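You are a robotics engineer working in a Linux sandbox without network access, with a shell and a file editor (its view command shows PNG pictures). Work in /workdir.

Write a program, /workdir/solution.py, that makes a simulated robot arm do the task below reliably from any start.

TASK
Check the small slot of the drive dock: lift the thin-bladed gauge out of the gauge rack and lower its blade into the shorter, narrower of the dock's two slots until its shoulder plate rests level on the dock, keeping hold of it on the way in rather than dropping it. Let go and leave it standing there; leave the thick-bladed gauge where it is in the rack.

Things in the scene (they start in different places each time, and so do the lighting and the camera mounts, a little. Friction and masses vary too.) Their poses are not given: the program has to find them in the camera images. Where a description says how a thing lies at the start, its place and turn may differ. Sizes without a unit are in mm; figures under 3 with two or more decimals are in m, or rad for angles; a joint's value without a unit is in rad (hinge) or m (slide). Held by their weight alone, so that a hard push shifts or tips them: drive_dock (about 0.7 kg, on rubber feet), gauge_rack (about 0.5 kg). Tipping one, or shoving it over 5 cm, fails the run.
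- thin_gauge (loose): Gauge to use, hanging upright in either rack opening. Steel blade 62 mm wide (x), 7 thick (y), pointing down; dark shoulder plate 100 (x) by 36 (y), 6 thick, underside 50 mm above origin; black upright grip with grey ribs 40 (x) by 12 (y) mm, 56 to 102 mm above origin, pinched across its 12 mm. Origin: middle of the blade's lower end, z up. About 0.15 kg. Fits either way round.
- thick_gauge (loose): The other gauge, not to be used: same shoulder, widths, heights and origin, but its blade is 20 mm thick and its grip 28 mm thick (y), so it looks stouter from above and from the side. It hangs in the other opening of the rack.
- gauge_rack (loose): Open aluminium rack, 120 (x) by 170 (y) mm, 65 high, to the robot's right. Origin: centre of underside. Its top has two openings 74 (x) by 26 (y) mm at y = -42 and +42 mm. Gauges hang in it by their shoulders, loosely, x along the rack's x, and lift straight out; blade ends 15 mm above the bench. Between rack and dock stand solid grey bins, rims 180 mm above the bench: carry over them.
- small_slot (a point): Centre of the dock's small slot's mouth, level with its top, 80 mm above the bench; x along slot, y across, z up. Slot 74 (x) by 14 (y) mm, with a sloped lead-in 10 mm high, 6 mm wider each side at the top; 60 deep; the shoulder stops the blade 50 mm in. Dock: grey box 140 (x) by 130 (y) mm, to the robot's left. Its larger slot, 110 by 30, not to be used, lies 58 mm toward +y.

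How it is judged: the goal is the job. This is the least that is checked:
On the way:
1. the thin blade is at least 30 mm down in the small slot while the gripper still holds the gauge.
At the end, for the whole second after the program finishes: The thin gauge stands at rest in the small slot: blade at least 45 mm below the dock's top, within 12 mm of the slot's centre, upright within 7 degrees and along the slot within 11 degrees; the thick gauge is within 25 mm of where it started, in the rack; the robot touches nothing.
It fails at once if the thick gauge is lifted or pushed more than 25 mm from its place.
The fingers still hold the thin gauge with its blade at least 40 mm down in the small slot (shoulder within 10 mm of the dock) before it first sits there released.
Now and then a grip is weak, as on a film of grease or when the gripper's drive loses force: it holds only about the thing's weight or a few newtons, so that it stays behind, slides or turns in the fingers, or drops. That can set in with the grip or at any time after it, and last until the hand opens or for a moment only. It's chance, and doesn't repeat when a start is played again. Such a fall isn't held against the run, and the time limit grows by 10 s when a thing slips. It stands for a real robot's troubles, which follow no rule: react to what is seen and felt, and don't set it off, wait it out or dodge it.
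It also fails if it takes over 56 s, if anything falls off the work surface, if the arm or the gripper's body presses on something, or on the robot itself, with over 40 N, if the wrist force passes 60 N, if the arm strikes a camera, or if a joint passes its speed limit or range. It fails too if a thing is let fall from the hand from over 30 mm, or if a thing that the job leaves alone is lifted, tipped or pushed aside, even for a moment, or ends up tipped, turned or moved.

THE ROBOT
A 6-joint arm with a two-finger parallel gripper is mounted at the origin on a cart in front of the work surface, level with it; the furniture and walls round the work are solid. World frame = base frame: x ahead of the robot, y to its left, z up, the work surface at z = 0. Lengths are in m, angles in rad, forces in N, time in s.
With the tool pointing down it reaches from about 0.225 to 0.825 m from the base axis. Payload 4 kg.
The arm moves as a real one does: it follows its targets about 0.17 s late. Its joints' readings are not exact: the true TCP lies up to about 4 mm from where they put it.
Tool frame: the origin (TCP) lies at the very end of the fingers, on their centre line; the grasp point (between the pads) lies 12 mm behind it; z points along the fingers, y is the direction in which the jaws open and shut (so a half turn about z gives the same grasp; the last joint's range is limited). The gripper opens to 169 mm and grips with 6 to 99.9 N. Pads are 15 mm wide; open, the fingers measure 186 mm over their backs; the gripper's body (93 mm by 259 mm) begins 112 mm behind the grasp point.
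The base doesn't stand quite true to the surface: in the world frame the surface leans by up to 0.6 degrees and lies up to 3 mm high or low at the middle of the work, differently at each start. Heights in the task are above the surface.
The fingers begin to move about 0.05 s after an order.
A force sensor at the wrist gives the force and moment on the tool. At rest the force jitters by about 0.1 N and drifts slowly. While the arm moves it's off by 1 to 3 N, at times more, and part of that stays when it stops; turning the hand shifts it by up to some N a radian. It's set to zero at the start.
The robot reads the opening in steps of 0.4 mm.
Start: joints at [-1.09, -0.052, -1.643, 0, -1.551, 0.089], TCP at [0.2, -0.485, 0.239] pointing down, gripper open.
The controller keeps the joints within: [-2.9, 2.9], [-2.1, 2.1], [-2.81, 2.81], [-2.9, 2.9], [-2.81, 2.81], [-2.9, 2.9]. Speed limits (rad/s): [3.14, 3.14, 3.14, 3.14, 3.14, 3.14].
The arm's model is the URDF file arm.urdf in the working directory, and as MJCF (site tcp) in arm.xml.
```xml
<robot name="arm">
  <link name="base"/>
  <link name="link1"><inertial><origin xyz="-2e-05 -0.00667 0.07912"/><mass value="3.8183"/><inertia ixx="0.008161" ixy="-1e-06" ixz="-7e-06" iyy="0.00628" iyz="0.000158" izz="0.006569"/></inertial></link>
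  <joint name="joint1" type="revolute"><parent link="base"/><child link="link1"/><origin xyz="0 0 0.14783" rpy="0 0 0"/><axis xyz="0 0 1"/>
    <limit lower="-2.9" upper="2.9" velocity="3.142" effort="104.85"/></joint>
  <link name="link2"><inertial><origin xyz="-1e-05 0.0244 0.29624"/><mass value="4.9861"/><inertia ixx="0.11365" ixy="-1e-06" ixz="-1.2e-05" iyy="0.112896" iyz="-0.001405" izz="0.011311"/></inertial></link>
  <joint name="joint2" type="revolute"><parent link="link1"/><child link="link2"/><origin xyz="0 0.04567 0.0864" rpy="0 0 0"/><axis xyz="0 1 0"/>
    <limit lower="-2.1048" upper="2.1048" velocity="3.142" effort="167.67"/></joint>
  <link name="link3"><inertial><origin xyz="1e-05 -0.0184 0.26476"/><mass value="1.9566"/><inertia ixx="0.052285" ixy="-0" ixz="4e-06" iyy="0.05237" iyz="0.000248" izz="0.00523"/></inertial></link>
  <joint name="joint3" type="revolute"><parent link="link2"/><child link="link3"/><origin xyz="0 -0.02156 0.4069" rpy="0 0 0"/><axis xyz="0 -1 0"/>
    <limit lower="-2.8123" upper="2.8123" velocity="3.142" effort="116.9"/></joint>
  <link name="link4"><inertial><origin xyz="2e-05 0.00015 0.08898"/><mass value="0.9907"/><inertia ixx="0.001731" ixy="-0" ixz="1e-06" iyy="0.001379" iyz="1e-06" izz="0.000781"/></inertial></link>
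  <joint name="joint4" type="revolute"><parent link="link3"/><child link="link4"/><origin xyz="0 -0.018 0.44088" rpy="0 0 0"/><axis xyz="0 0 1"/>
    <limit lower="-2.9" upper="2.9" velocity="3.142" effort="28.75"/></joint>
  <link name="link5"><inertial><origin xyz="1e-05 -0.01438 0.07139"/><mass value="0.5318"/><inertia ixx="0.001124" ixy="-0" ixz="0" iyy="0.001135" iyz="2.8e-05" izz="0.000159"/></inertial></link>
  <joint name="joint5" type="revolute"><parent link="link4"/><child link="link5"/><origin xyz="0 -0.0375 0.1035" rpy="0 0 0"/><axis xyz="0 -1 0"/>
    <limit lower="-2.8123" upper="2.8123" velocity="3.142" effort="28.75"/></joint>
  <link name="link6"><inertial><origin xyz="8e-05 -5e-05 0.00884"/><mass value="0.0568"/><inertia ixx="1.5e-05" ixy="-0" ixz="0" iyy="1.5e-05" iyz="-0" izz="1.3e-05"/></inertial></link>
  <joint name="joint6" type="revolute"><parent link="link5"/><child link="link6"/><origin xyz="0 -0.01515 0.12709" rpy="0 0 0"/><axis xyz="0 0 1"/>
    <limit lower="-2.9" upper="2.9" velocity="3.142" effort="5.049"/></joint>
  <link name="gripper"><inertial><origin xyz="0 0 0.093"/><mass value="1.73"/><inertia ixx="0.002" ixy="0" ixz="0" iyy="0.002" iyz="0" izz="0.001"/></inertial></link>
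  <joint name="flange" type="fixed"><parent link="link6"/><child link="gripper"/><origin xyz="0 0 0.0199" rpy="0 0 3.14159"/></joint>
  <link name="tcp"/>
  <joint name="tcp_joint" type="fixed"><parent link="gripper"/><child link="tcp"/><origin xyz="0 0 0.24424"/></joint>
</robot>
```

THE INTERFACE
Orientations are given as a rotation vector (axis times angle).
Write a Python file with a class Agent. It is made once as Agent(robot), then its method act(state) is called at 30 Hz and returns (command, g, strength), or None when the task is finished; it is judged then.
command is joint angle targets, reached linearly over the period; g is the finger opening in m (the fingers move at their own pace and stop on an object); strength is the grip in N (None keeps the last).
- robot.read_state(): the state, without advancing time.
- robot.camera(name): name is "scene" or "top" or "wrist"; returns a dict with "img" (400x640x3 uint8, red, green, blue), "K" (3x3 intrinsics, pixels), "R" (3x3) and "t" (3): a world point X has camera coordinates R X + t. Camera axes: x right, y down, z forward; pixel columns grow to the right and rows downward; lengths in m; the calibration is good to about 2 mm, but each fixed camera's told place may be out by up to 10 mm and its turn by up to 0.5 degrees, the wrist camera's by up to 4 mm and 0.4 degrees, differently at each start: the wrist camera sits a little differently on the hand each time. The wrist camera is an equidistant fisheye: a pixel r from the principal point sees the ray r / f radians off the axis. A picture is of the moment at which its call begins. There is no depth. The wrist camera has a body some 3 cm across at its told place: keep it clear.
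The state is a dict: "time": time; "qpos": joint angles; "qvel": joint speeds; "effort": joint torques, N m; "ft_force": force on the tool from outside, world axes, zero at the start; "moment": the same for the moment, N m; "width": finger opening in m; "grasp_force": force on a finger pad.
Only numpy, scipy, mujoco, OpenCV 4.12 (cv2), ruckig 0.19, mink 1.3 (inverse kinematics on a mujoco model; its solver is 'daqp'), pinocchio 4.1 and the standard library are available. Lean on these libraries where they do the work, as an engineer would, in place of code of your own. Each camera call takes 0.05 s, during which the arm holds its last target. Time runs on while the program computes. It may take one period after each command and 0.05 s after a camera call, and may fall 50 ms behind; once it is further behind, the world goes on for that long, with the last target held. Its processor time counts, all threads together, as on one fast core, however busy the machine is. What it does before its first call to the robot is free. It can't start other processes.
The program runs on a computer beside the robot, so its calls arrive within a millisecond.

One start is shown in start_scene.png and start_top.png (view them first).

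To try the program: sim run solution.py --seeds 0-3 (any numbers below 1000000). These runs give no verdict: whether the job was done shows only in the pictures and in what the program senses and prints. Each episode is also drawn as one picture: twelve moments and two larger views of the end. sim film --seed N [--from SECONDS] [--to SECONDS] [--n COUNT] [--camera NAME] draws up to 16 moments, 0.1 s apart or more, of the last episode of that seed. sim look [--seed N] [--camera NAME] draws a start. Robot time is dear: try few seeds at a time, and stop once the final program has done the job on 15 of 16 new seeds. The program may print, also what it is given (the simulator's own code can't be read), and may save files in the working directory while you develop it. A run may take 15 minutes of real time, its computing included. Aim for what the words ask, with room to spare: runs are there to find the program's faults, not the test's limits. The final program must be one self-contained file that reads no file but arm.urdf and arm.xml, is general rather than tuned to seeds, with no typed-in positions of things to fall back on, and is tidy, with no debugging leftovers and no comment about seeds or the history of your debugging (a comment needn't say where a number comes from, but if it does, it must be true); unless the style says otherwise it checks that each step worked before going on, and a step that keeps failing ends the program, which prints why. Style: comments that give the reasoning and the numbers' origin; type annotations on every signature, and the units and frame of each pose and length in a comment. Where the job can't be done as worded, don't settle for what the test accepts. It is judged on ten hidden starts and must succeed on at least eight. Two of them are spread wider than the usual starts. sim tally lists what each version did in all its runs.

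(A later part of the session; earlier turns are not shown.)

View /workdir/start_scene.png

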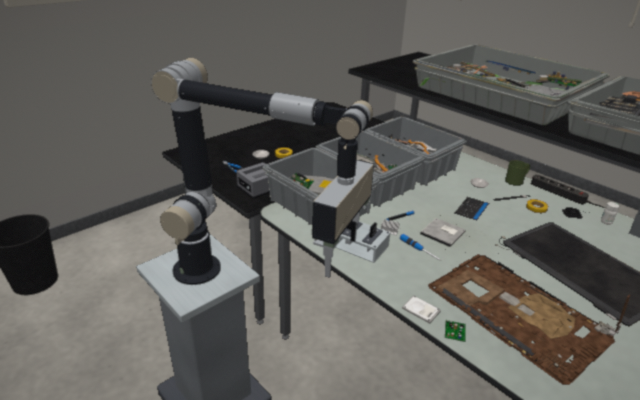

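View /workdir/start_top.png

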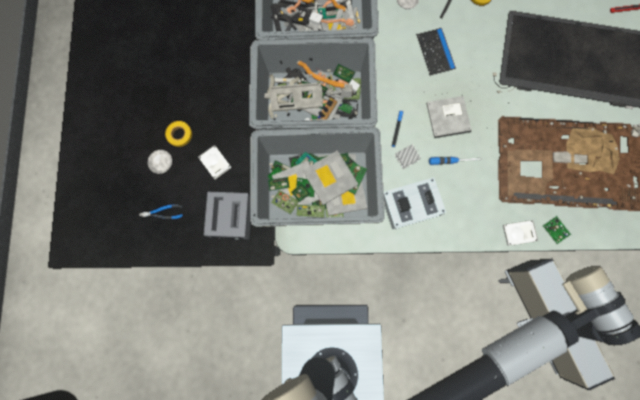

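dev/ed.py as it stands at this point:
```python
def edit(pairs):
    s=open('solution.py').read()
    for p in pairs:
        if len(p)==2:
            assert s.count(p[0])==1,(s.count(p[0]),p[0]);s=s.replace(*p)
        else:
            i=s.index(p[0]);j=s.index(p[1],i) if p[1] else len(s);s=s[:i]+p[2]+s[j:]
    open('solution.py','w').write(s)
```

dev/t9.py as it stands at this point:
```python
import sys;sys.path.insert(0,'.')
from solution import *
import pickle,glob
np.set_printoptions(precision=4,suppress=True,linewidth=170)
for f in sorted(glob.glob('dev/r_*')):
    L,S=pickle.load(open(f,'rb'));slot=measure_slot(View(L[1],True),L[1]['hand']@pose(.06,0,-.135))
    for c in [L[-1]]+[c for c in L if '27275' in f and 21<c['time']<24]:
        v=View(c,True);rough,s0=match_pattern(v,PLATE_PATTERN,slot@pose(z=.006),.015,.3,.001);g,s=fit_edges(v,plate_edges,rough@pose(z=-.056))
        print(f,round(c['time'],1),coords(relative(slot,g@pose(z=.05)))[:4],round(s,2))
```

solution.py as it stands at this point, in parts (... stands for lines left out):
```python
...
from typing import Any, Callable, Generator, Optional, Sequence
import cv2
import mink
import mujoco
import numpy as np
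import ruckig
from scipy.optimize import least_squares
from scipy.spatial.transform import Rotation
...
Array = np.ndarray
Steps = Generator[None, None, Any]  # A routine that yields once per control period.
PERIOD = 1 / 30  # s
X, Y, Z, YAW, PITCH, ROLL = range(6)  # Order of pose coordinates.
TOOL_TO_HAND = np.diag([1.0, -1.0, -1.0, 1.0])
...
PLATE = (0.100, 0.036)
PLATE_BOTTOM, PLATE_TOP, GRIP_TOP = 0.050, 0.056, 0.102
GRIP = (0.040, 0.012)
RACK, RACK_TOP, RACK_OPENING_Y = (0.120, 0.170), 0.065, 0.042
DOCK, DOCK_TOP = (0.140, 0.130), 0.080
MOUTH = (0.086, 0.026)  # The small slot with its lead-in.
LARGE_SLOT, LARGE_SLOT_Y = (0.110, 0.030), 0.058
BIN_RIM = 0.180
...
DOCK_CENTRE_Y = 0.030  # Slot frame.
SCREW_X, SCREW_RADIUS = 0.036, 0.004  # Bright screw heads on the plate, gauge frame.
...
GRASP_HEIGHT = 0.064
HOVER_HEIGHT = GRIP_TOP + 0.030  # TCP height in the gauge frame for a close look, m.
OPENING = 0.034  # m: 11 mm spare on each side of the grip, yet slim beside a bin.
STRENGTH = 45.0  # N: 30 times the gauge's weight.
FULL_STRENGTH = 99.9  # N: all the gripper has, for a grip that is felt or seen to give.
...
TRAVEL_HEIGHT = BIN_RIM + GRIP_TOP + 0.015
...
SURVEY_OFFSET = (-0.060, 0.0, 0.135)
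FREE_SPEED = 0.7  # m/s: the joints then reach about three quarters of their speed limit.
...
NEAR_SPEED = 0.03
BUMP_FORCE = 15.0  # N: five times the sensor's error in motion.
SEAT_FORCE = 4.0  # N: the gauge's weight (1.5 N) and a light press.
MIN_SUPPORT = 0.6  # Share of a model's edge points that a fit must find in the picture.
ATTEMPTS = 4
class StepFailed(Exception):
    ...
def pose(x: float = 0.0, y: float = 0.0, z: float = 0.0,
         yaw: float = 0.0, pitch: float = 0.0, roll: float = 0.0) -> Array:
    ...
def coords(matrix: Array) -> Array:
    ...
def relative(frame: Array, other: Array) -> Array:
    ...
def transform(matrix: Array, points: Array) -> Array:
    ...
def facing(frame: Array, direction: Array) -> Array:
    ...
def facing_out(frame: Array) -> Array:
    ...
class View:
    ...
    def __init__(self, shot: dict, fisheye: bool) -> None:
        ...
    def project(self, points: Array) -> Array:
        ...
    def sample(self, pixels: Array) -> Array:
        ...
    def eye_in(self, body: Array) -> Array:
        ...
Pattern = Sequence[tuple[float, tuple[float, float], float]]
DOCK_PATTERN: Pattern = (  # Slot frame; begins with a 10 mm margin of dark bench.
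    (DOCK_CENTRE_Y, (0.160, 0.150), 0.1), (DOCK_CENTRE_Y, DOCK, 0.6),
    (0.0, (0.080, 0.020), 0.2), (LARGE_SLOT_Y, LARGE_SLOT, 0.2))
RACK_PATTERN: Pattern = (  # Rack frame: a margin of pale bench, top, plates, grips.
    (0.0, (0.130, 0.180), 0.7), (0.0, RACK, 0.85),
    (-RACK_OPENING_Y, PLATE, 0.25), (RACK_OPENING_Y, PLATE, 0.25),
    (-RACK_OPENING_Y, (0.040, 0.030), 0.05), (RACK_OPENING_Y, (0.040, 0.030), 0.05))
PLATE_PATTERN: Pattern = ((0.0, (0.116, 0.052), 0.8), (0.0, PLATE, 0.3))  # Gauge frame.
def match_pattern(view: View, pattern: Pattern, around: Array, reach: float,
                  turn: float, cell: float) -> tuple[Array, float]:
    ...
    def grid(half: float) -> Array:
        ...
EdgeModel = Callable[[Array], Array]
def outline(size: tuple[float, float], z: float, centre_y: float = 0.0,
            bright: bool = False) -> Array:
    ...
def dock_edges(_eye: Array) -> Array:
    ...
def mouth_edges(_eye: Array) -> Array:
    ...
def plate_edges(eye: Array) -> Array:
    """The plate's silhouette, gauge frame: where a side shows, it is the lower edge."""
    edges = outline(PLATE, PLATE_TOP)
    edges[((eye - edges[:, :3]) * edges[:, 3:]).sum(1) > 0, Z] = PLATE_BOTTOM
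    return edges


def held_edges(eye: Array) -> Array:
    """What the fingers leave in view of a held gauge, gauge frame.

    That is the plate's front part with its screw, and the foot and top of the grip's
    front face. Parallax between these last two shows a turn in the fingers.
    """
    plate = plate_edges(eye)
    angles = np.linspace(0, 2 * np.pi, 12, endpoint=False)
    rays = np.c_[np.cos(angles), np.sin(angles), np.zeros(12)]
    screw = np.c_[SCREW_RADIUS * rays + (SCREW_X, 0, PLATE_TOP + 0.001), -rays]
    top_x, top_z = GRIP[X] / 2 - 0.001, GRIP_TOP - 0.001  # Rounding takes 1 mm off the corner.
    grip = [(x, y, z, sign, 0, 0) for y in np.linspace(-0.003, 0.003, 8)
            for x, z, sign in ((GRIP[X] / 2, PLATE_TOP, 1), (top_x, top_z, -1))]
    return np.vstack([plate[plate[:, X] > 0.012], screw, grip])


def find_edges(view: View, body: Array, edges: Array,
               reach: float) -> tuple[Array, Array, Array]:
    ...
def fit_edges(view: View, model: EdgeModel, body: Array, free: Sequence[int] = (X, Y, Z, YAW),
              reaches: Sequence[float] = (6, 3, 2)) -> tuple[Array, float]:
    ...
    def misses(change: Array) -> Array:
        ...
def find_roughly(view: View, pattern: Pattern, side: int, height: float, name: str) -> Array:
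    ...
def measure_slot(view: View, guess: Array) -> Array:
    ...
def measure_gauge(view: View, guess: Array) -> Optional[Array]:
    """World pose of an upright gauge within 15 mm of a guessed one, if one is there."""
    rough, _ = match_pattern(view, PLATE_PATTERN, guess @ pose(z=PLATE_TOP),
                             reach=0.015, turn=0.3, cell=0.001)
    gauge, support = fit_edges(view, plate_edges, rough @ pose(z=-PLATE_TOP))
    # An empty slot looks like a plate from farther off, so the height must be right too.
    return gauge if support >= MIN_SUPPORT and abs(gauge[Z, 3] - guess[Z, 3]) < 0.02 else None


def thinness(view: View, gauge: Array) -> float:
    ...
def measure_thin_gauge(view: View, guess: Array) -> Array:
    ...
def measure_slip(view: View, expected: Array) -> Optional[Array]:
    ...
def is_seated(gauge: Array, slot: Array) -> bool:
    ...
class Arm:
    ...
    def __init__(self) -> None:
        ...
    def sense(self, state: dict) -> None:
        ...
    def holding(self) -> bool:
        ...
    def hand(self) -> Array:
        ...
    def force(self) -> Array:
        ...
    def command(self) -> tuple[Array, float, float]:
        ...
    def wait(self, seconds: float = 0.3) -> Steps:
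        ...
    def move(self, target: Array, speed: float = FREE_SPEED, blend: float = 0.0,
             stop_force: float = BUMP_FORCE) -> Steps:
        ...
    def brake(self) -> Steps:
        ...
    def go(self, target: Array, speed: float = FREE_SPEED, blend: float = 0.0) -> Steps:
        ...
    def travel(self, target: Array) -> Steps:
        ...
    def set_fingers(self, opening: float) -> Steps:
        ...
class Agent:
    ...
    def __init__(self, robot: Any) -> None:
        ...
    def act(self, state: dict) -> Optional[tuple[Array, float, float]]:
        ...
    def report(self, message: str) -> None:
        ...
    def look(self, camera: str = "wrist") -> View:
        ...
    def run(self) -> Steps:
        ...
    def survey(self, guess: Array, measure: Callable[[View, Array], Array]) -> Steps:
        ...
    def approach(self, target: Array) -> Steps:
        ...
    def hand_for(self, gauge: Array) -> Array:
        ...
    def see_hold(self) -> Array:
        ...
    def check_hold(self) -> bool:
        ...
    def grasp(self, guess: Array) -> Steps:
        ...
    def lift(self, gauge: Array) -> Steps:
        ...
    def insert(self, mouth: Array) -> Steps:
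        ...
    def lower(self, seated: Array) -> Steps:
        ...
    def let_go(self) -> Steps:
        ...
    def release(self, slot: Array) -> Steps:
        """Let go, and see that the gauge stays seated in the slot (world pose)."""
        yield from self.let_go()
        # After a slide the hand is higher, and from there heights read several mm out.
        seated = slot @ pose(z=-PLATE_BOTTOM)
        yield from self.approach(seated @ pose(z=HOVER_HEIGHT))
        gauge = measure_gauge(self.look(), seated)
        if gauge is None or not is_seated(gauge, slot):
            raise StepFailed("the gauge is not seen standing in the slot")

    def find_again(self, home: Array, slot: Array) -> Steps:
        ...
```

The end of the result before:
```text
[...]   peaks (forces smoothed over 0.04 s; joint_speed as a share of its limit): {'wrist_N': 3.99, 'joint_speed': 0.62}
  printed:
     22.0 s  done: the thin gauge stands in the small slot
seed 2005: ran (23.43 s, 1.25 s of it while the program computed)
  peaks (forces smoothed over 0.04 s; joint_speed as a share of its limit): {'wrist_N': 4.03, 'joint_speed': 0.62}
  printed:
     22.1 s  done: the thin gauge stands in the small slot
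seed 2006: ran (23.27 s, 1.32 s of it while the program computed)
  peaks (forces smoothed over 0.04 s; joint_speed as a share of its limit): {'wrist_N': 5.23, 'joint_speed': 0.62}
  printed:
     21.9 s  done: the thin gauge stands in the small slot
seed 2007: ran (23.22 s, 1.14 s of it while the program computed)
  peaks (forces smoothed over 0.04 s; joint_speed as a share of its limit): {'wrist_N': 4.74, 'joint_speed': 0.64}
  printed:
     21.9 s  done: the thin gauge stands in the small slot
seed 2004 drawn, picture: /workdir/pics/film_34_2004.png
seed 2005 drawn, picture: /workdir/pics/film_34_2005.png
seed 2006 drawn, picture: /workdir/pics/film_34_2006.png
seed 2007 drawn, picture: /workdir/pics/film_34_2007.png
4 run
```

```bash
cd /workdir; sim run solution.py --seeds 2008-2011; sim run solution.py --seeds 2012-2015; python3 -c "
import cv2,glob,numpy as np
I=[cv2.resize(cv2.imread(glob.glob(f'pics/film_*_{s}.png')[0])[675:],(900,338),interpolation=cv2.INTER_AREA) for s in range(2000,2016)]
for k in(0,1):cv2.imwrite(f'pics/end{k}.png',np.vstack([np.hstack(I[i:i+2]) for i in range(8*k,8*k+8,2)]))"; sim tally solution.py
```

View /workdir/pics/end0.png

View /workdir/pics/end1.png

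```text
seed 2008: ran (23.46 s, 1.24 s of it while the program computed)
  peaks (forces smoothed over 0.04 s; joint_speed as a share of its limit): {'wrist_N': 3.9, 'joint_speed': 0.63}
  printed:
     22.1 s  done: the thin gauge stands in the small slot
seed 2009: ran (23.63 s, 1.22 s of it while the program computed)
  peaks (forces smoothed over 0.04 s; joint_speed as a share of its limit): {'wrist_N': 5.38, 'joint_speed': 0.69}
  printed:
     22.3 s  done: the thin gauge stands in the small slot
seed 2010: ran (23.28 s, 1.17 s of it while the program computed)
  peaks (forces smoothed over 0.04 s; joint_speed as a share of its limit): {'wrist_N': 4.16, 'joint_speed': 0.67}
  printed:
     21.9 s  done: the thin gauge stands in the small slot
seed 2011: ran (24.39 s, 1.27 s of it while the program computed)
  peaks (forces smoothed over 0.04 s; joint_speed as a share of its limit): {'wrist_N': 3.91, 'joint_speed': 0.75}
  printed:
     17.0 s  the gauge slipped 3 mm and turned -1 degrees
     23.0 s  done: the thin gauge stands in the small slot
seed 2008 drawn, picture: /workdir/pics/film_38_2008.png
seed 2009 drawn, picture: /workdir/pics/film_38_2009.png
seed 2010 drawn, picture: /workdir/pics/film_38_2010.png
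seed 2011 drawn, picture: /workdir/pics/film_38_2011.png
4 run
seed 2012: ran (22.97 s, 1.26 s of it while the program computed)
  peaks (forces smoothed over 0.04 s; joint_speed as a share of its limit): {'wrist_N': 5.15, 'joint_speed': 0.71}
  printed:
     21.6 s  done: the thin gauge stands in the small slot
seed 2013: ran (61.13 s, 2.17 s of it while the program computed)
  peaks (forces smoothed over 0.04 s; joint_speed as a share of its limit): {'wrist_N': 4.56, 'joint_speed': 0.63}
  printed:
     12.2 s  the gauge slipped 24 mm and turned -0 degrees
     16.5 s  the grip is too weak to carry the gauge; trying again
     32.4 s  the gauge is not seen standing in the slot; trying again
     46.0 s  the gauge is not seen standing in the slot; trying again
     59.8 s  done: the thin gauge stands in the small slot
seed 2014: ran (23.52 s, 1.47 s of it while the program computed)
  peaks (forces smoothed over 0.04 s; joint_speed as a share of its limit): {'wrist_N': 4.09, 'joint_speed': 0.62}
  printed:
     22.2 s  done: the thin gauge stands in the small slot
seed 2015: ran (23.3 s, 1.35 s of it while the program computed)
  peaks (forces smoothed over 0.04 s; joint_speed as a share of its limit): {'wrist_N': 4.31, 'joint_speed': 0.6}
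  printed:
     21.9 s  done: the thin gauge stands in the small slot
seed 2012 drawn, picture: /workdir/pics/film_42_2012.png
seed 2013 drawn, picture: /workdir/pics/film_42_2013.png
seed 2014 drawn, picture: /workdir/pics/film_42_2014.png
seed 2015 drawn, picture: /workdir/pics/film_42_2015.png
4 run
versions 1-1: 1 runs
version 2, dev/p1.py: 3 runs, on seeds 2-4; peak wrist force 2 N, highest fall 0 mm, largest shift of a thing to be left alone 0 mm
version 3, dev/p2.py: 1 runs, on seeds 4; peak wrist force 6 N, highest fall 0 mm, largest shift of a thing to be left alone 0 mm
version 4, dev/run.py: 4 runs, on seeds 0-3; peak wrist force 61 N, highest fall 66 mm, largest shift of a thing to be left alone 1 mm
version 5, dev/run.py: 4 runs, on seeds 5-8; peak wrist force 19 N, highest fall 0 mm, largest shift of a thing to be left alone 0 mm
version 6, dev/runi.py: 1 runs, on seeds 9; peak wrist force 5 N, highest fall 95 mm, largest shift of a thing to be left alone 1 mm
version 7, dev/runi.py: 1 runs, on seeds 10; peak wrist force 4 N, highest fall 119 mm, largest shift of a thing to be left alone 0 mm
version 8, dev/runi.py: 1 runs, on seeds 11; peak wrist force 4 N, highest fall 106 mm, largest shift of a thing to be left alone 0 mm
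version 9, dev/run.py: 4 runs, on seeds 12-15; peak wrist force 5 N, highest fall 0 mm, largest shift of a thing to be left alone 0 mm
version 10, dev/run.py: 4 runs, on seeds 15,111,114,120; peak wrist force 5 N, highest fall 2 mm, largest shift of a thing to be left alone 0 mm
version 11, dev/runi.py: 1 runs, on seeds 16; peak wrist force 12 N, highest fall 0 mm, largest shift of a thing to be left alone 0 mm
version 12, dev/runi.py: 1 runs, on seeds 17; peak wrist force 5 N, highest fall 7 mm, largest shift of a thing to be left alone 0 mm
version 13, solution.py as it stands: 16 runs, on seeds 2000-2015; peak wrist force 5 N, highest fall 0 mm, largest shift of a thing to be left alone 0 mm
```

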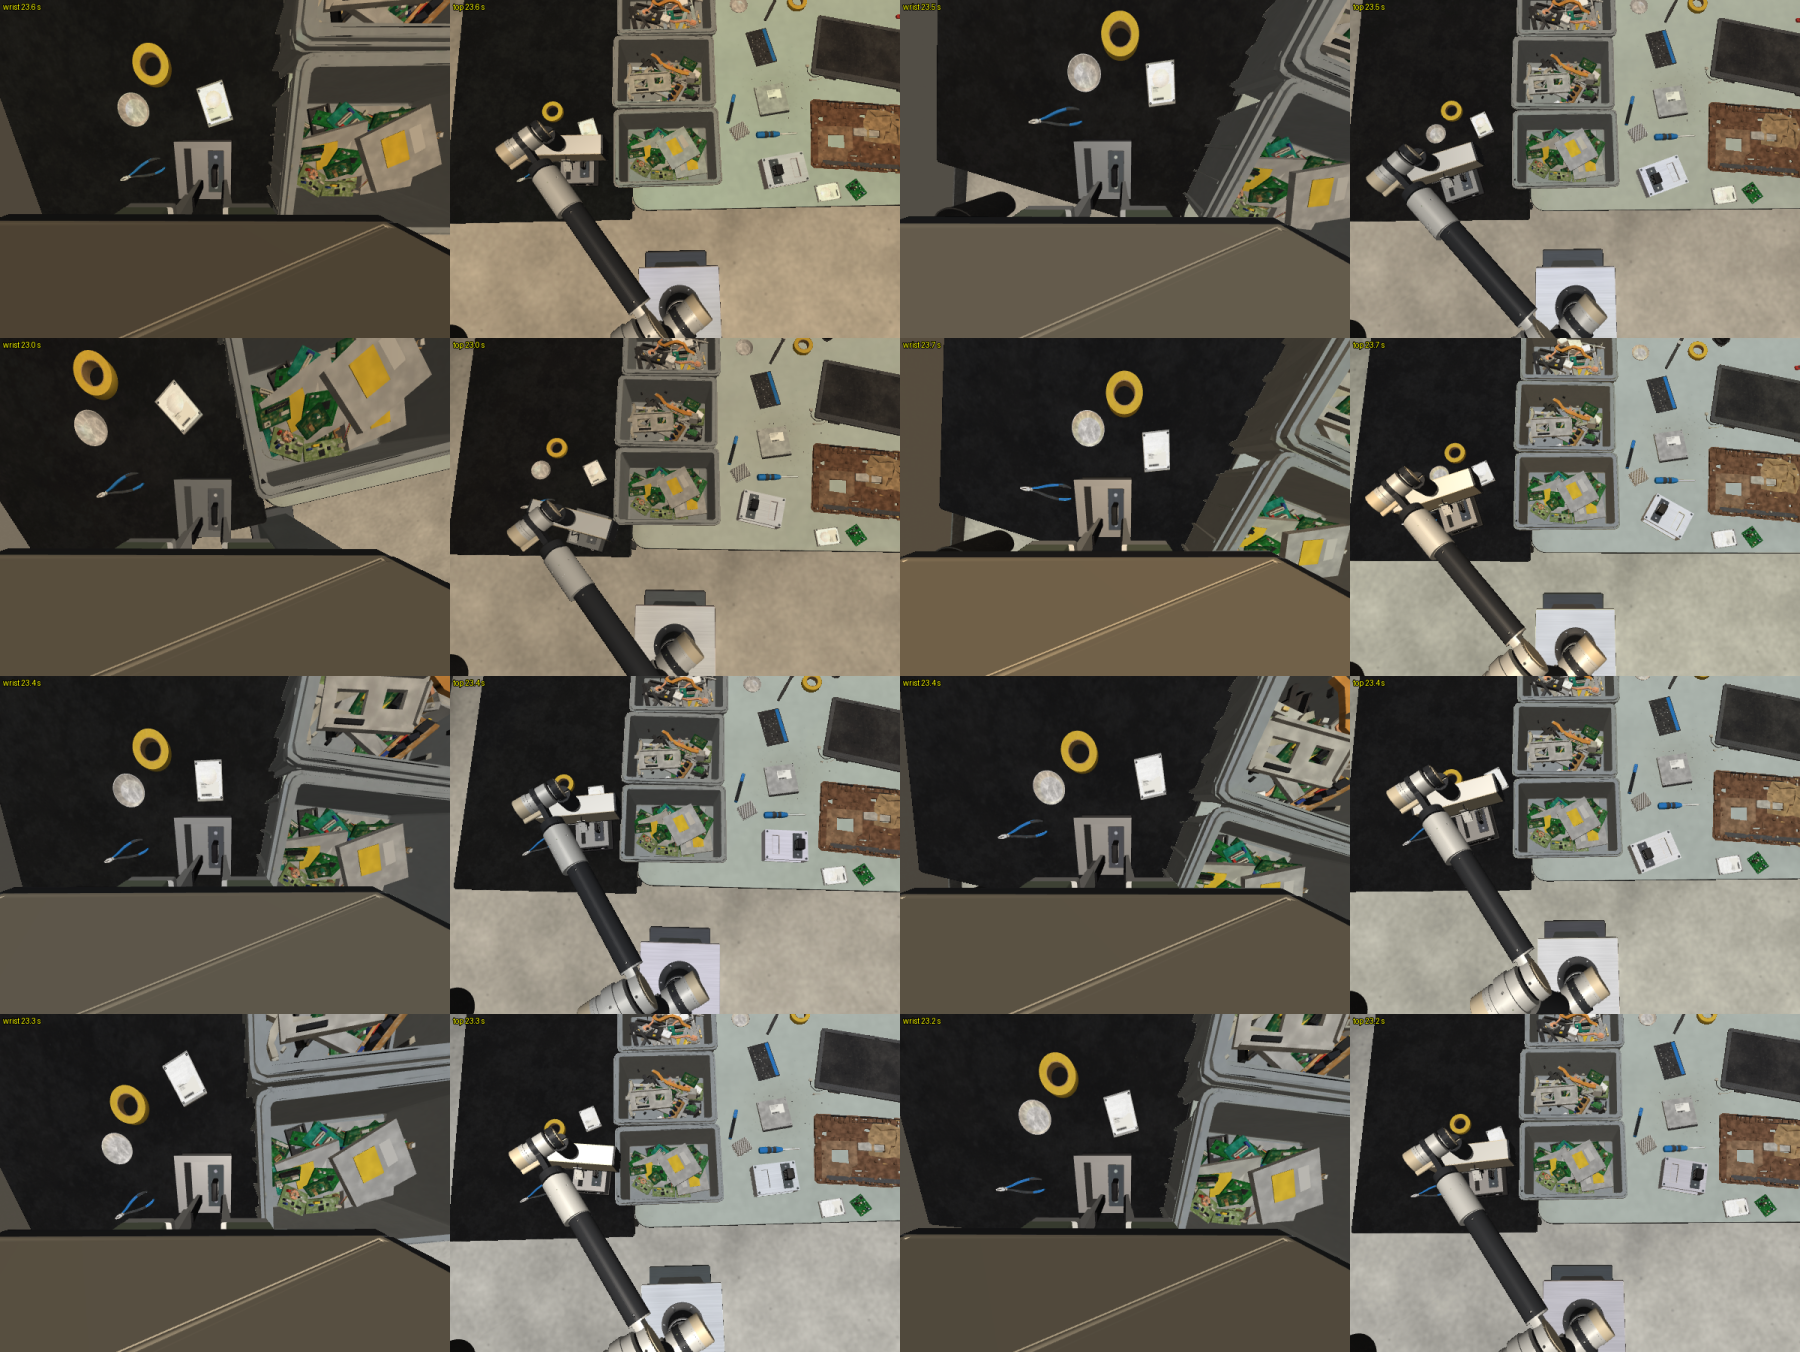

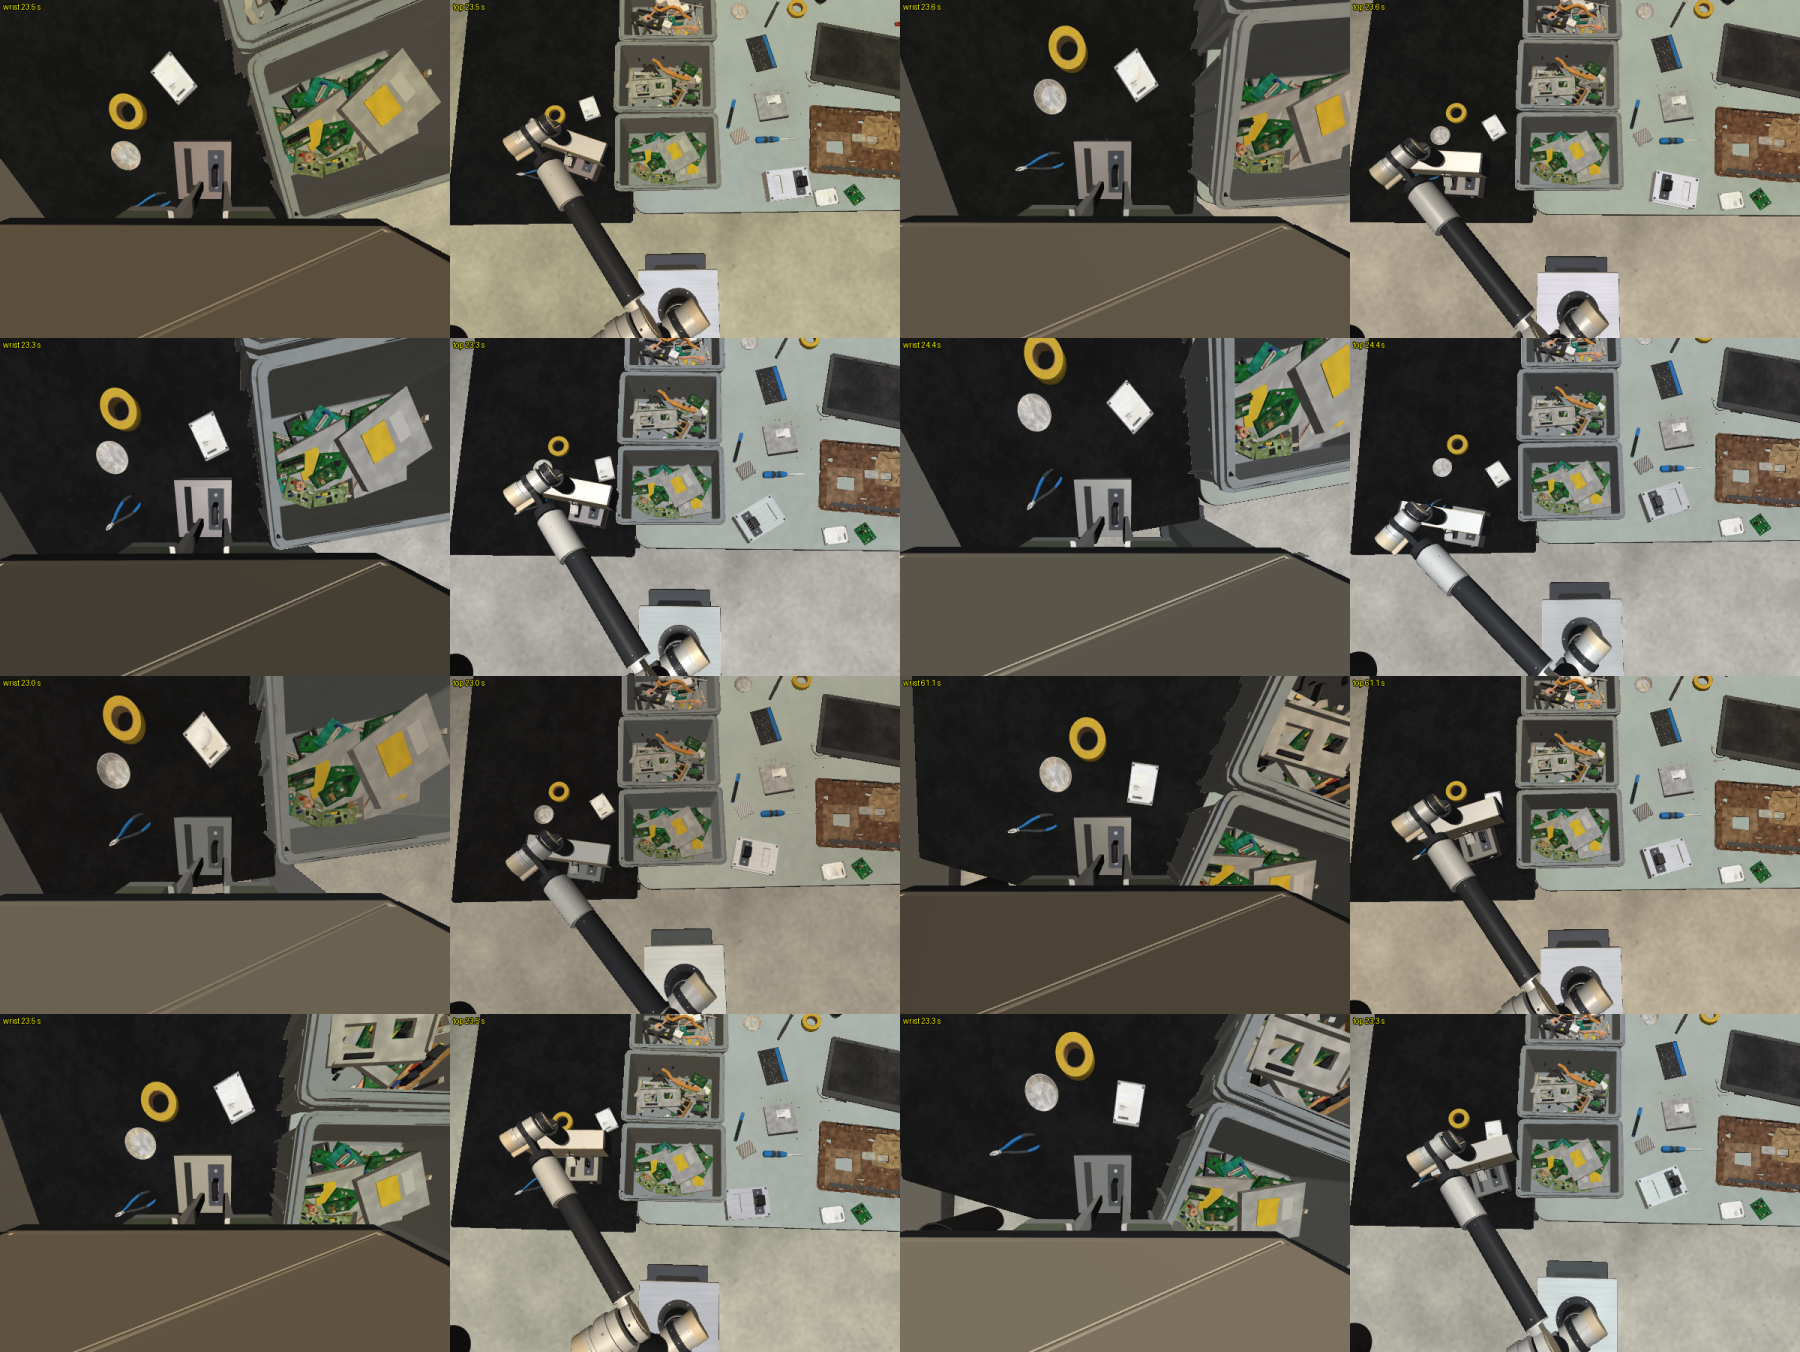

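```bash
cd /workdir; cp solution.py dev/v13.py; (cat solution.py; echo "VERB=1;ATTEMPTS=2"; cat dev/log.py) > dev/run.py; sim run dev/run.py --seeds 2013 | grep -v "held_edges\|  slip"; cat > dev/t10.py <<'E'
import sys;sys.path.insert(0,'.')
from solution import *
import pickle,glob,os
np.set_printoptions(precision=2,suppress=True,linewidth=170)
O=[]
for f in max(glob.glob('dev/r_*'),key=os.path.getmtime),'dev/r_27275.pk':
    L,S=pickle.load(open(f,'rb'));slot=measure_slot(View(L[1],True),L[1]['hand']@pose(.06,0,-.135))
    c=[c for c in L if c['time']>21.3][0];v=View(c,True);G=slot@pose(z=-.05);g=measure_gauge(v,G);print(coords(relative(G,g))*1e3)
    I=cv2.resize(c['img'][150:290,255:335],None,fx=7,fy=7,interpolation=cv2.INTER_CUBIC)
    for T,col in((g,(255,0,0)),(G,(0,160,0))):
        for p in v.project(transform(T,plate_edges(v.eye_in(T))[:,:3])):cv2.circle(I,tuple(((p-(255,150)+.5)*7).astype(int).tolist()),2,col,-1)
    O.append(I)
cv2.imwrite('pics/m.png',np.hstack(O)[...,::-1])
E
python3 dev/t10.py
```

View /workdir/pics/m.png

```text
seed 2013: ran (23.56 s, 1.36 s of it while the program computed)
  peaks (forces smoothed over 0.04 s; joint_speed as a share of its limit): {'wrist_N': 5.05, 'joint_speed': 0.63}
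  printed:
         fit dock_edges [0.5816 0.3789 0.074  0.3195 0.    ] 1.0
         fit mouth_edges [0.5816 0.3791 0.074  0.3195 0.    ] 1.0
         fit mouth_edges [ 0.5602  0.4356  0.074  -2.8221  0.    ] 0.4
         fit plate_edges [ 0.5165 -0.3849  0.0161  0.284   0.    ] 1.0
         fit plate_edges [ 0.4902 -0.3054  0.0143  0.2811  0.    ] 0.84
         thin 0.2
         fit plate_edges [ 0.5168 -0.3857  0.0154  0.2835  0.    ] 0.99
         fit plate_edges [0.5825 0.3785 0.0277 0.3219 0.    ] 1.0
     22.1 s  done: the thin gauge stands in the small slot
    dev/r_28486.pk
seed 2013 drawn, picture: /workdir/pics/film_43_2013.png
1 run
[ 0.77 -0.68  3.81  2.32  0.    0.  ]
[ 1.15 -0.85  6.53  0.82  0.   -0.  ]
```

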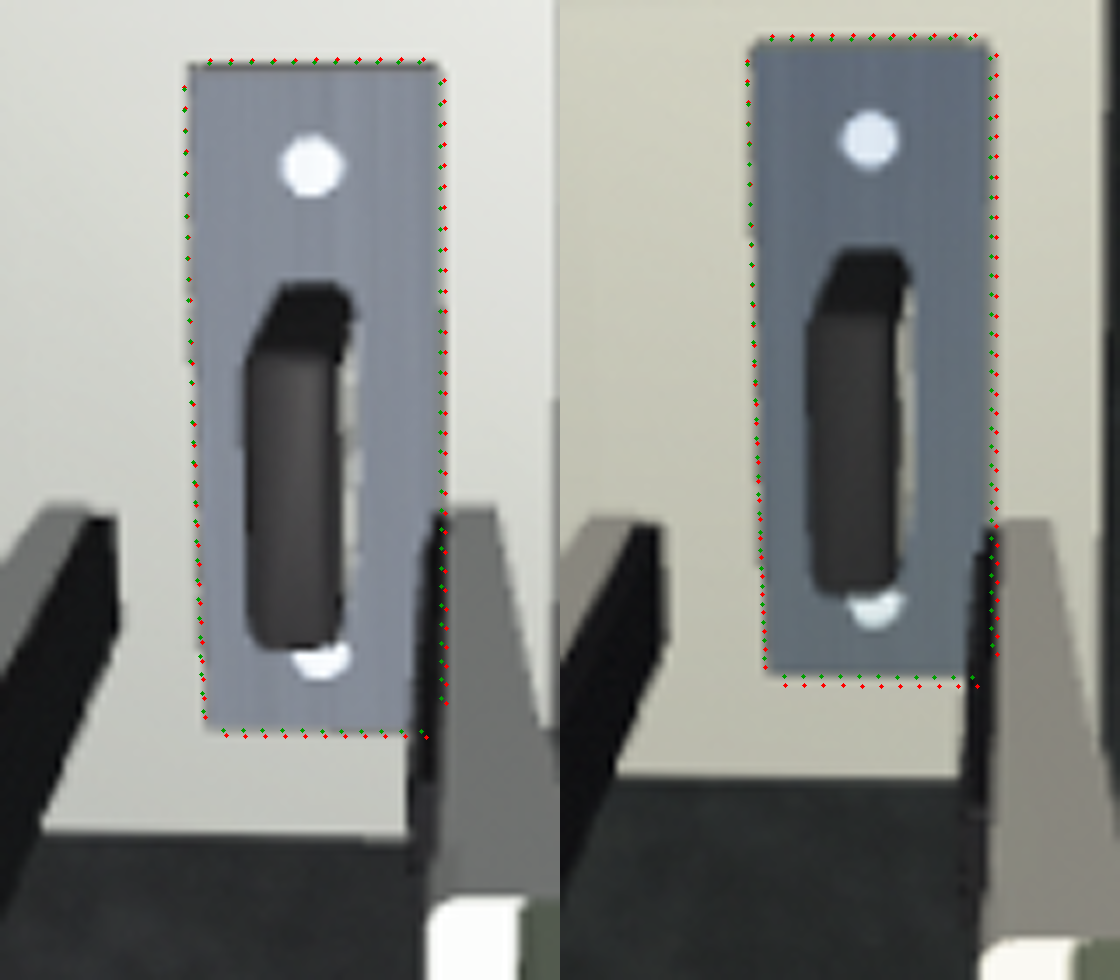

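```bash
cd /workdir; cat > dev/e8.py <<'E'
from ed import edit
edit([
('def held_edges','''def standing_edges(eye: Array) -> Array:
    """The plate's silhouette with its long sides thinned out, gauge frame.

    Range then comes from the plate's length rather than its width, across which half
    a pixel is 4 mm of range and where a finger's edge can pass for the plate's.
    """
    edges = plate_edges(eye)
    on_end = edges[:, 3 + X] != 0
    return np.vstack([edges[on_end], edges[~on_end & (edges[:, X] > -0.015)][::3]])


def held_edges'''),
('fit_edges(view, plate_edges, rough','fit_edges(view, standing_edges, rough'),
('# After a slide the hand is higher, and from there heights read several mm out.','# After a slide the hand is higher; a close look measures better.'),
])
E
PYTHONPATH=dev python3 dev/e8.py; sed -i 's/v,plate_edges/v,standing_edges/' dev/t9.py; python3 dev/t9.py
cat > dev/t11.py <<'E'
import sys;sys.path.insert(0,'.')
from solution import *
import v13,pickle,glob
np.set_printoptions(precision=1,suppress=True,linewidth=170)
for f in sorted(glob.glob('dev/r_*')):
    L,S=pickle.load(open(f,'rb'));gs=L[2]['hand']@pose(.06,0,-.135);a=measure_thin_gauge(View(L[2],True),gs);b=v13.measure_thin_gauge(View(L[2],True),gs)
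    a2=measure_gauge(View(L[3],True),a);b2=v13.measure_gauge(View(L[3],True),b)
    print(f,'new-old',coords(relative(b2,a2))[:4]*1e3,'far-near new',coords(relative(a,a2))[:4]*1e3,'old',coords(relative(b,b2))[:4]*1e3)
E
python3 dev/t11.py
```

```text
dev/r_12884.pk 20.9 [0.     0.0004 0.0004 0.0007] 1.0
dev/r_13230.pk 21.1 [ 0.0006 -0.      0.0016  0.0021] 1.0
dev/r_16181.pk 21.2 [-0.0007  0.0003  0.0004 -0.0028] 0.97
dev/r_20279.pk 26.5 [-0.0005  0.0001  0.0003  0.002 ] 0.75
dev/r_22605.pk 27.5 [-0.0001  0.0003  0.0018 -0.0064] 1.0
dev/r_25749.pk 22.1 [-0.0002 -0.      0.0007  0.0028] 1.0
dev/r_27275.pk 34.7 [ 0.0007 -0.0001  0.0022  0.0002] 1.0
dev/r_27275.pk 21.4 [ 0.0007 -0.0006  0.0023 -0.002 ] 0.97
dev/r_27275.pk 22.8 [ 0.     -0.0006  0.0001 -0.0037] 0.94
dev/r_27275.pk 23.7 [-0.0002 -0.0003  0.0003 -0.003 ] 0.97
dev/r_28486.pk 22.1 [ 0.0002 -0.0002  0.0017  0.006 ] 0.97
dev/r_49913.pk 22.0 [-0.0002 -0.0001 -0.0002  0.0027] 1.0
dev/r_52176.pk 20.4 [-0.0007  0.0001  0.0009 -0.0062] 1.0
dev/r_60458.pk 20.6 [ 0.0003 -0.0001  0.0004 -0.001 ] 1.0
dev/r_64359.pk 21.6 [-0.0009  0.0003 -0.0005  0.0015] 0.72
dev/r_6520.pk 19.6 [-0.0194  0.0052 -0.1134  0.0009] 0.81
dev/r_65830.pk 21.3 [ 0.0006  0.0001  0.0012 -0.0026] 1.0
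dev/r_70595.pk 21.3 [ 0.0005 -0.0001  0.0001  0.0004] 0.97
dev/r_77007.pk 30.8 [ 0.0006 -0.0001  0.0009 -0.0015] 1.0
dev/r_83984.pk 30.3 [-0.0001 -0.0004  0.0017 -0.0016] 1.0
dev/r_93767.pk 22.9 [-0.0003 -0.0004  0.0006  0.0054] 1.0
dev/r_96700.pk 47.4 [ 0.0011 -0.0003  0.0005  0.0019] 1.0
dev/r_97393.pk 22.8 [0.0003 0.     0.0011 0.0014] 1.0
dev/r_12884.pk new-old [-0.2 -0.  -0.8  0.9] far-near new [-0.4 -0.9 -0.6 -0.4] old [-0.2 -0.9 -0.7 -2.6]
dev/r_13230.pk new-old [-0.  -0.2 -0.1  6.6] far-near new [-0.2 -0.7 -1.3  8.3] old [-0.2 -0.4 -1.4 -5.1]
dev/r_16181.pk new-old [-0.2 -0.  -1.2  5.3] far-near new [ 0.3 -0.6 -0.1  6.1] old [ 0.5 -0.6  0.3 -3.5]
dev/r_20279.pk new-old [-0.2 -0.1 -0.6  5. ] far-near new [ 0.8 -0.2  1.1 -1. ] old [ 1.  -0.2  1.6 -2.8]
dev/r_22605.pk new-old [-0.3  0.1 -1.3 -3. ] far-near new [ 0.  -0.2 -1.8  2. ] old [ 0.3 -0.3 -1.2  5.9]
dev/r_25749.pk new-old [-0.  -0.  -0.1  2.6] far-near new [ 0.7 -0.3  0.3 -3.9] old [ 0.7 -0.4  0.5 -0.7]
dev/r_27275.pk new-old [-0.3  0.1 -1.4  1. ] far-near new [-0.4  0.2 -2.1 -0.4] old [-0.1  0.  -0.7 -0.3]
dev/r_28486.pk new-old [-0.3  0.  -1.2 -1.1] far-near new [-0.2 -0.7 -1.2 -7.5] old [-0.  -0.9 -0.7 -0.4]
dev/r_49913.pk new-old [-0.2 -0.1 -0.8  3.6] far-near new [-0.2 -0.1 -1.2  2. ] old [ 0.1 -0.1  0.  -4. ]
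dev/r_52176.pk new-old [-0.1 -0.  -0.5  1.9] far-near new [ 0.2 -0.6  0.7  2.2] old [ 0.4 -0.5  1.3 -3. ]
dev/r_60458.pk new-old [-0.1  0.1 -0.4 -3.6] far-near new [ 0.2 -0.4  1.3 -1.7] old [ 0.3 -0.6  0.5  5.9]
dev/r_64359.pk new-old [-0.1 -0.1 -0.6  4.5] far-near new [ 0.2 -0.5 -0.9  2.6] old [ 0.3 -0.4 -0.5 -3.4]
dev/r_6520.pk new-old [-0.2  0.  -0.9  0.9] far-near new [-0.5 -0.7 -1.7  0.7] old [-0.3 -0.7 -0.9 -0.4]
dev/r_65830.pk new-old [-0.1 -0.1 -0.5  2.5] far-near new [-0.3 -0.3 -1.4  7.5] old [-0.2 -0.2 -1.6 -1.8]
dev/r_70595.pk new-old [-0.2  0.  -1.   2.4] far-near new [ 0.1 -0.9 -1.3  2. ] old [ 0.3 -1.  -0.1  1.2]
dev/r_77007.pk new-old [-0.2 -0.  -0.7 -0.5] far-near new [ 0.2 -0.7  1.1  3.7] old [ 0.4 -0.5  1.8  0.3]
dev/r_83984.pk new-old [-0.1  0.  -0.3  0.7] far-near new [ 0.4  0.  -0.2 -4.4] old [ 0.4 -0.1 -0.8 -1.1]
dev/r_93767.pk new-old [-0.  -0.1 -0.1  2.5] far-near new [-0.2 -0.5 -1.4  3.7] old [-0.2 -0.4 -1.7 -2.6]
dev/r_96700.pk new-old [-0.1 -0.  -0.5  4. ] far-near new [ 0.8 -0.3  0.6  3.2] old [ 0.9 -0.2  1.1 -1.9]
dev/r_97393.pk new-old [-0.1  0.1 -0.5 -0.6] far-near new [ 0.3 -0.7  3.6 -1.2] old [ 0.4 -0.8  3.1 -1.1]
```

```bash
cd /workdir; for s in 3000-3003 3004-3007 3008-3011 3012-3015; do sim run solution.py --seeds $s | grep -v "drawn\|printed" | tee dev/last.txt; [ $(grep -c "done:" dev/last.txt) -lt 3 ] && break; done; python3 -c "
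import cv2,glob,numpy as np
I=[cv2.imread(glob.glob(f'pics/film_*_{s}.png')[0])[675:] for s in range(3000,3016)]
I=[np.hstack([i[150:310,190:370],i[150:310,930:1130]]) for i in I]
cv2.imwrite('pics/end0.png',np.vstack([np.hstack(I[i:i+4]) for i in range(0,16,4)]))"; sim tally solution.py | tail -1
```

View /workdir/pics/end0.png

```text
seed 3000: ran (23.53 s, 1.28 s of it while the program computed)
  peaks (forces smoothed over 0.04 s; joint_speed as a share of its limit): {'wrist_N': 3.54, 'joint_speed': 0.64}
     22.2 s  done: the thin gauge stands in the small slot
seed 3001: ran (23.32 s, 1.23 s of it while the program computed)
  peaks (forces smoothed over 0.04 s; joint_speed as a share of its limit): {'wrist_N': 4.42, 'joint_speed': 0.66}
     22.0 s  done: the thin gauge stands in the small slot
seed 3002: ran (23.38 s, 1.13 s of it while the program computed)
  peaks (forces smoothed over 0.04 s; joint_speed as a share of its limit): {'wrist_N': 3.62, 'joint_speed': 0.65}
     22.0 s  done: the thin gauge stands in the small slot
seed 3003: ran (32.27 s, 1.3 s of it while the program computed)
  peaks (forces smoothed over 0.04 s; joint_speed as a share of its limit): {'wrist_N': 4.12, 'joint_speed': 0.64}
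     11.8 s  the gauge slipped 6 mm and turned -1 degrees
     15.3 s  the grip is too weak to carry the gauge; trying again
     30.9 s  done: the thin gauge stands in the small slot
4 run
seed 3004: ran (23.64 s, 1.23 s of it while the program computed)
  peaks (forces smoothed over 0.04 s; joint_speed as a share of its limit): {'wrist_N': 3.48, 'joint_speed': 0.66}
     22.3 s  done: the thin gauge stands in the small slot
seed 3005: ran (23.42 s, 1.3 s of it while the program computed)
  peaks (forces smoothed over 0.04 s; joint_speed as a share of its limit): {'wrist_N': 4.96, 'joint_speed': 0.66}
     22.1 s  done: the thin gauge stands in the small slot
seed 3006: ran (23.44 s, 1.43 s of it while the program computed)
  peaks (forces smoothed over 0.04 s; joint_speed as a share of its limit): {'wrist_N': 3.65, 'joint_speed': 0.66}
     15.6 s  the gauge slipped 2 mm and turned -3 degrees
     22.1 s  done: the thin gauge stands in the small slot
seed 3007: ran (23.56 s, 1.31 s of it while the program computed)
  peaks (forces smoothed over 0.04 s; joint_speed as a share of its limit): {'wrist_N': 3.75, 'joint_speed': 0.65}
     15.7 s  the gauge slipped 3 mm and turned -1 degrees
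     22.2 s  done: the thin gauge stands in the small slot
4 run
seed 3008: ran (23.43 s, 1.48 s of it while the program computed)
  peaks (forces smoothed over 0.04 s; joint_speed as a share of its limit): {'wrist_N': 3.45, 'joint_speed': 0.66}
     22.1 s  done: the thin gauge stands in the small slot
seed 3009: ran (23.61 s, 1.36 s of it while the program computed)
  peaks (forces smoothed over 0.04 s; joint_speed as a share of its limit): {'wrist_N': 4.08, 'joint_speed': 0.73}
     22.3 s  done: the thin gauge stands in the small slot
seed 3010: ran (34.06 s, 1.39 s of it while the program computed)
  peaks (forces smoothed over 0.04 s; joint_speed as a share of its limit): {'wrist_N': 4.79, 'joint_speed': 0.7}
     12.3 s  the gauge slipped 24 mm and turned 1 degrees
     16.6 s  the grip is too weak to carry the gauge; trying again
     32.7 s  done: the thin gauge stands in the small slot
seed 3011: ran (23.42 s, 1.21 s of it while the program computed)
  peaks (forces smoothed over 0.04 s; joint_speed as a share of its limit): {'wrist_N': 3.7, 'joint_speed': 0.73}
     22.1 s  done: the thin gauge stands in the small slot
4 run
seed 3012: ran (23.4 s, 1.28 s of it while the program computed)
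  peaks (forces smoothed over 0.04 s; joint_speed as a share of its limit): {'wrist_N': 3.83, 'joint_speed': 0.64}
     22.1 s  done: the thin gauge stands in the small slot
seed 3013: ran (23.8 s, 1.52 s of it while the program computed)
  peaks (forces smoothed over 0.04 s; joint_speed as a share of its limit): {'wrist_N': 5.52, 'joint_speed': 0.67}
     22.4 s  done: the thin gauge stands in the small slot
seed 3014: ran (23.5 s, 1.28 s of it while the program computed)
  peaks (forces smoothed over 0.04 s; joint_speed as a share of its limit): {'wrist_N': 4.97, 'joint_speed': 0.65}
     22.1 s  done: the thin gauge stands in the small slot
seed 3015: ran (23.45 s, 1.27 s of it while the program computed)
  peaks (forces smoothed over 0.04 s; joint_speed as a share of its limit): {'wrist_N': 4.56, 'joint_speed': 0.64}
     22.1 s  done: the thin gauge stands in the small slot
4 run
version 15, solution.py as it stands: 16 runs, on seeds 3000-3015; peak wrist force 6 N, highest fall 0 mm, largest shift of a thing to be left alone 0 mm
```

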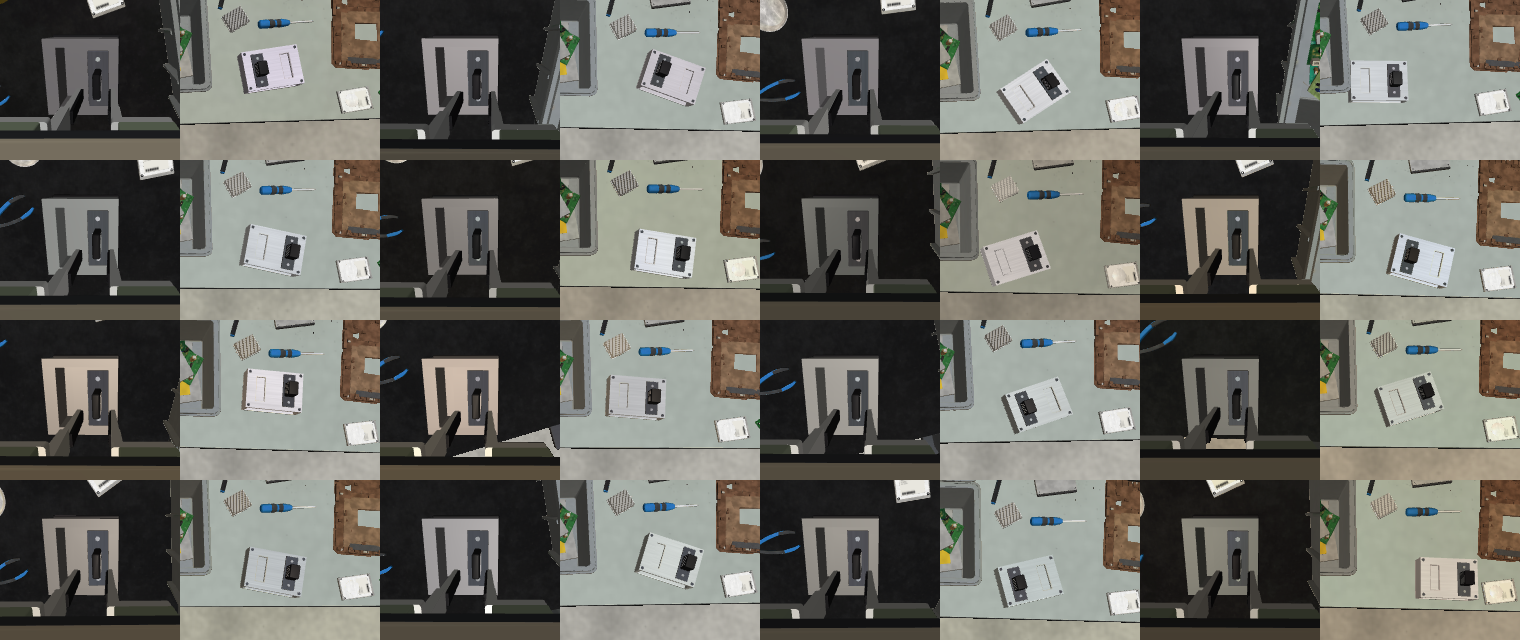

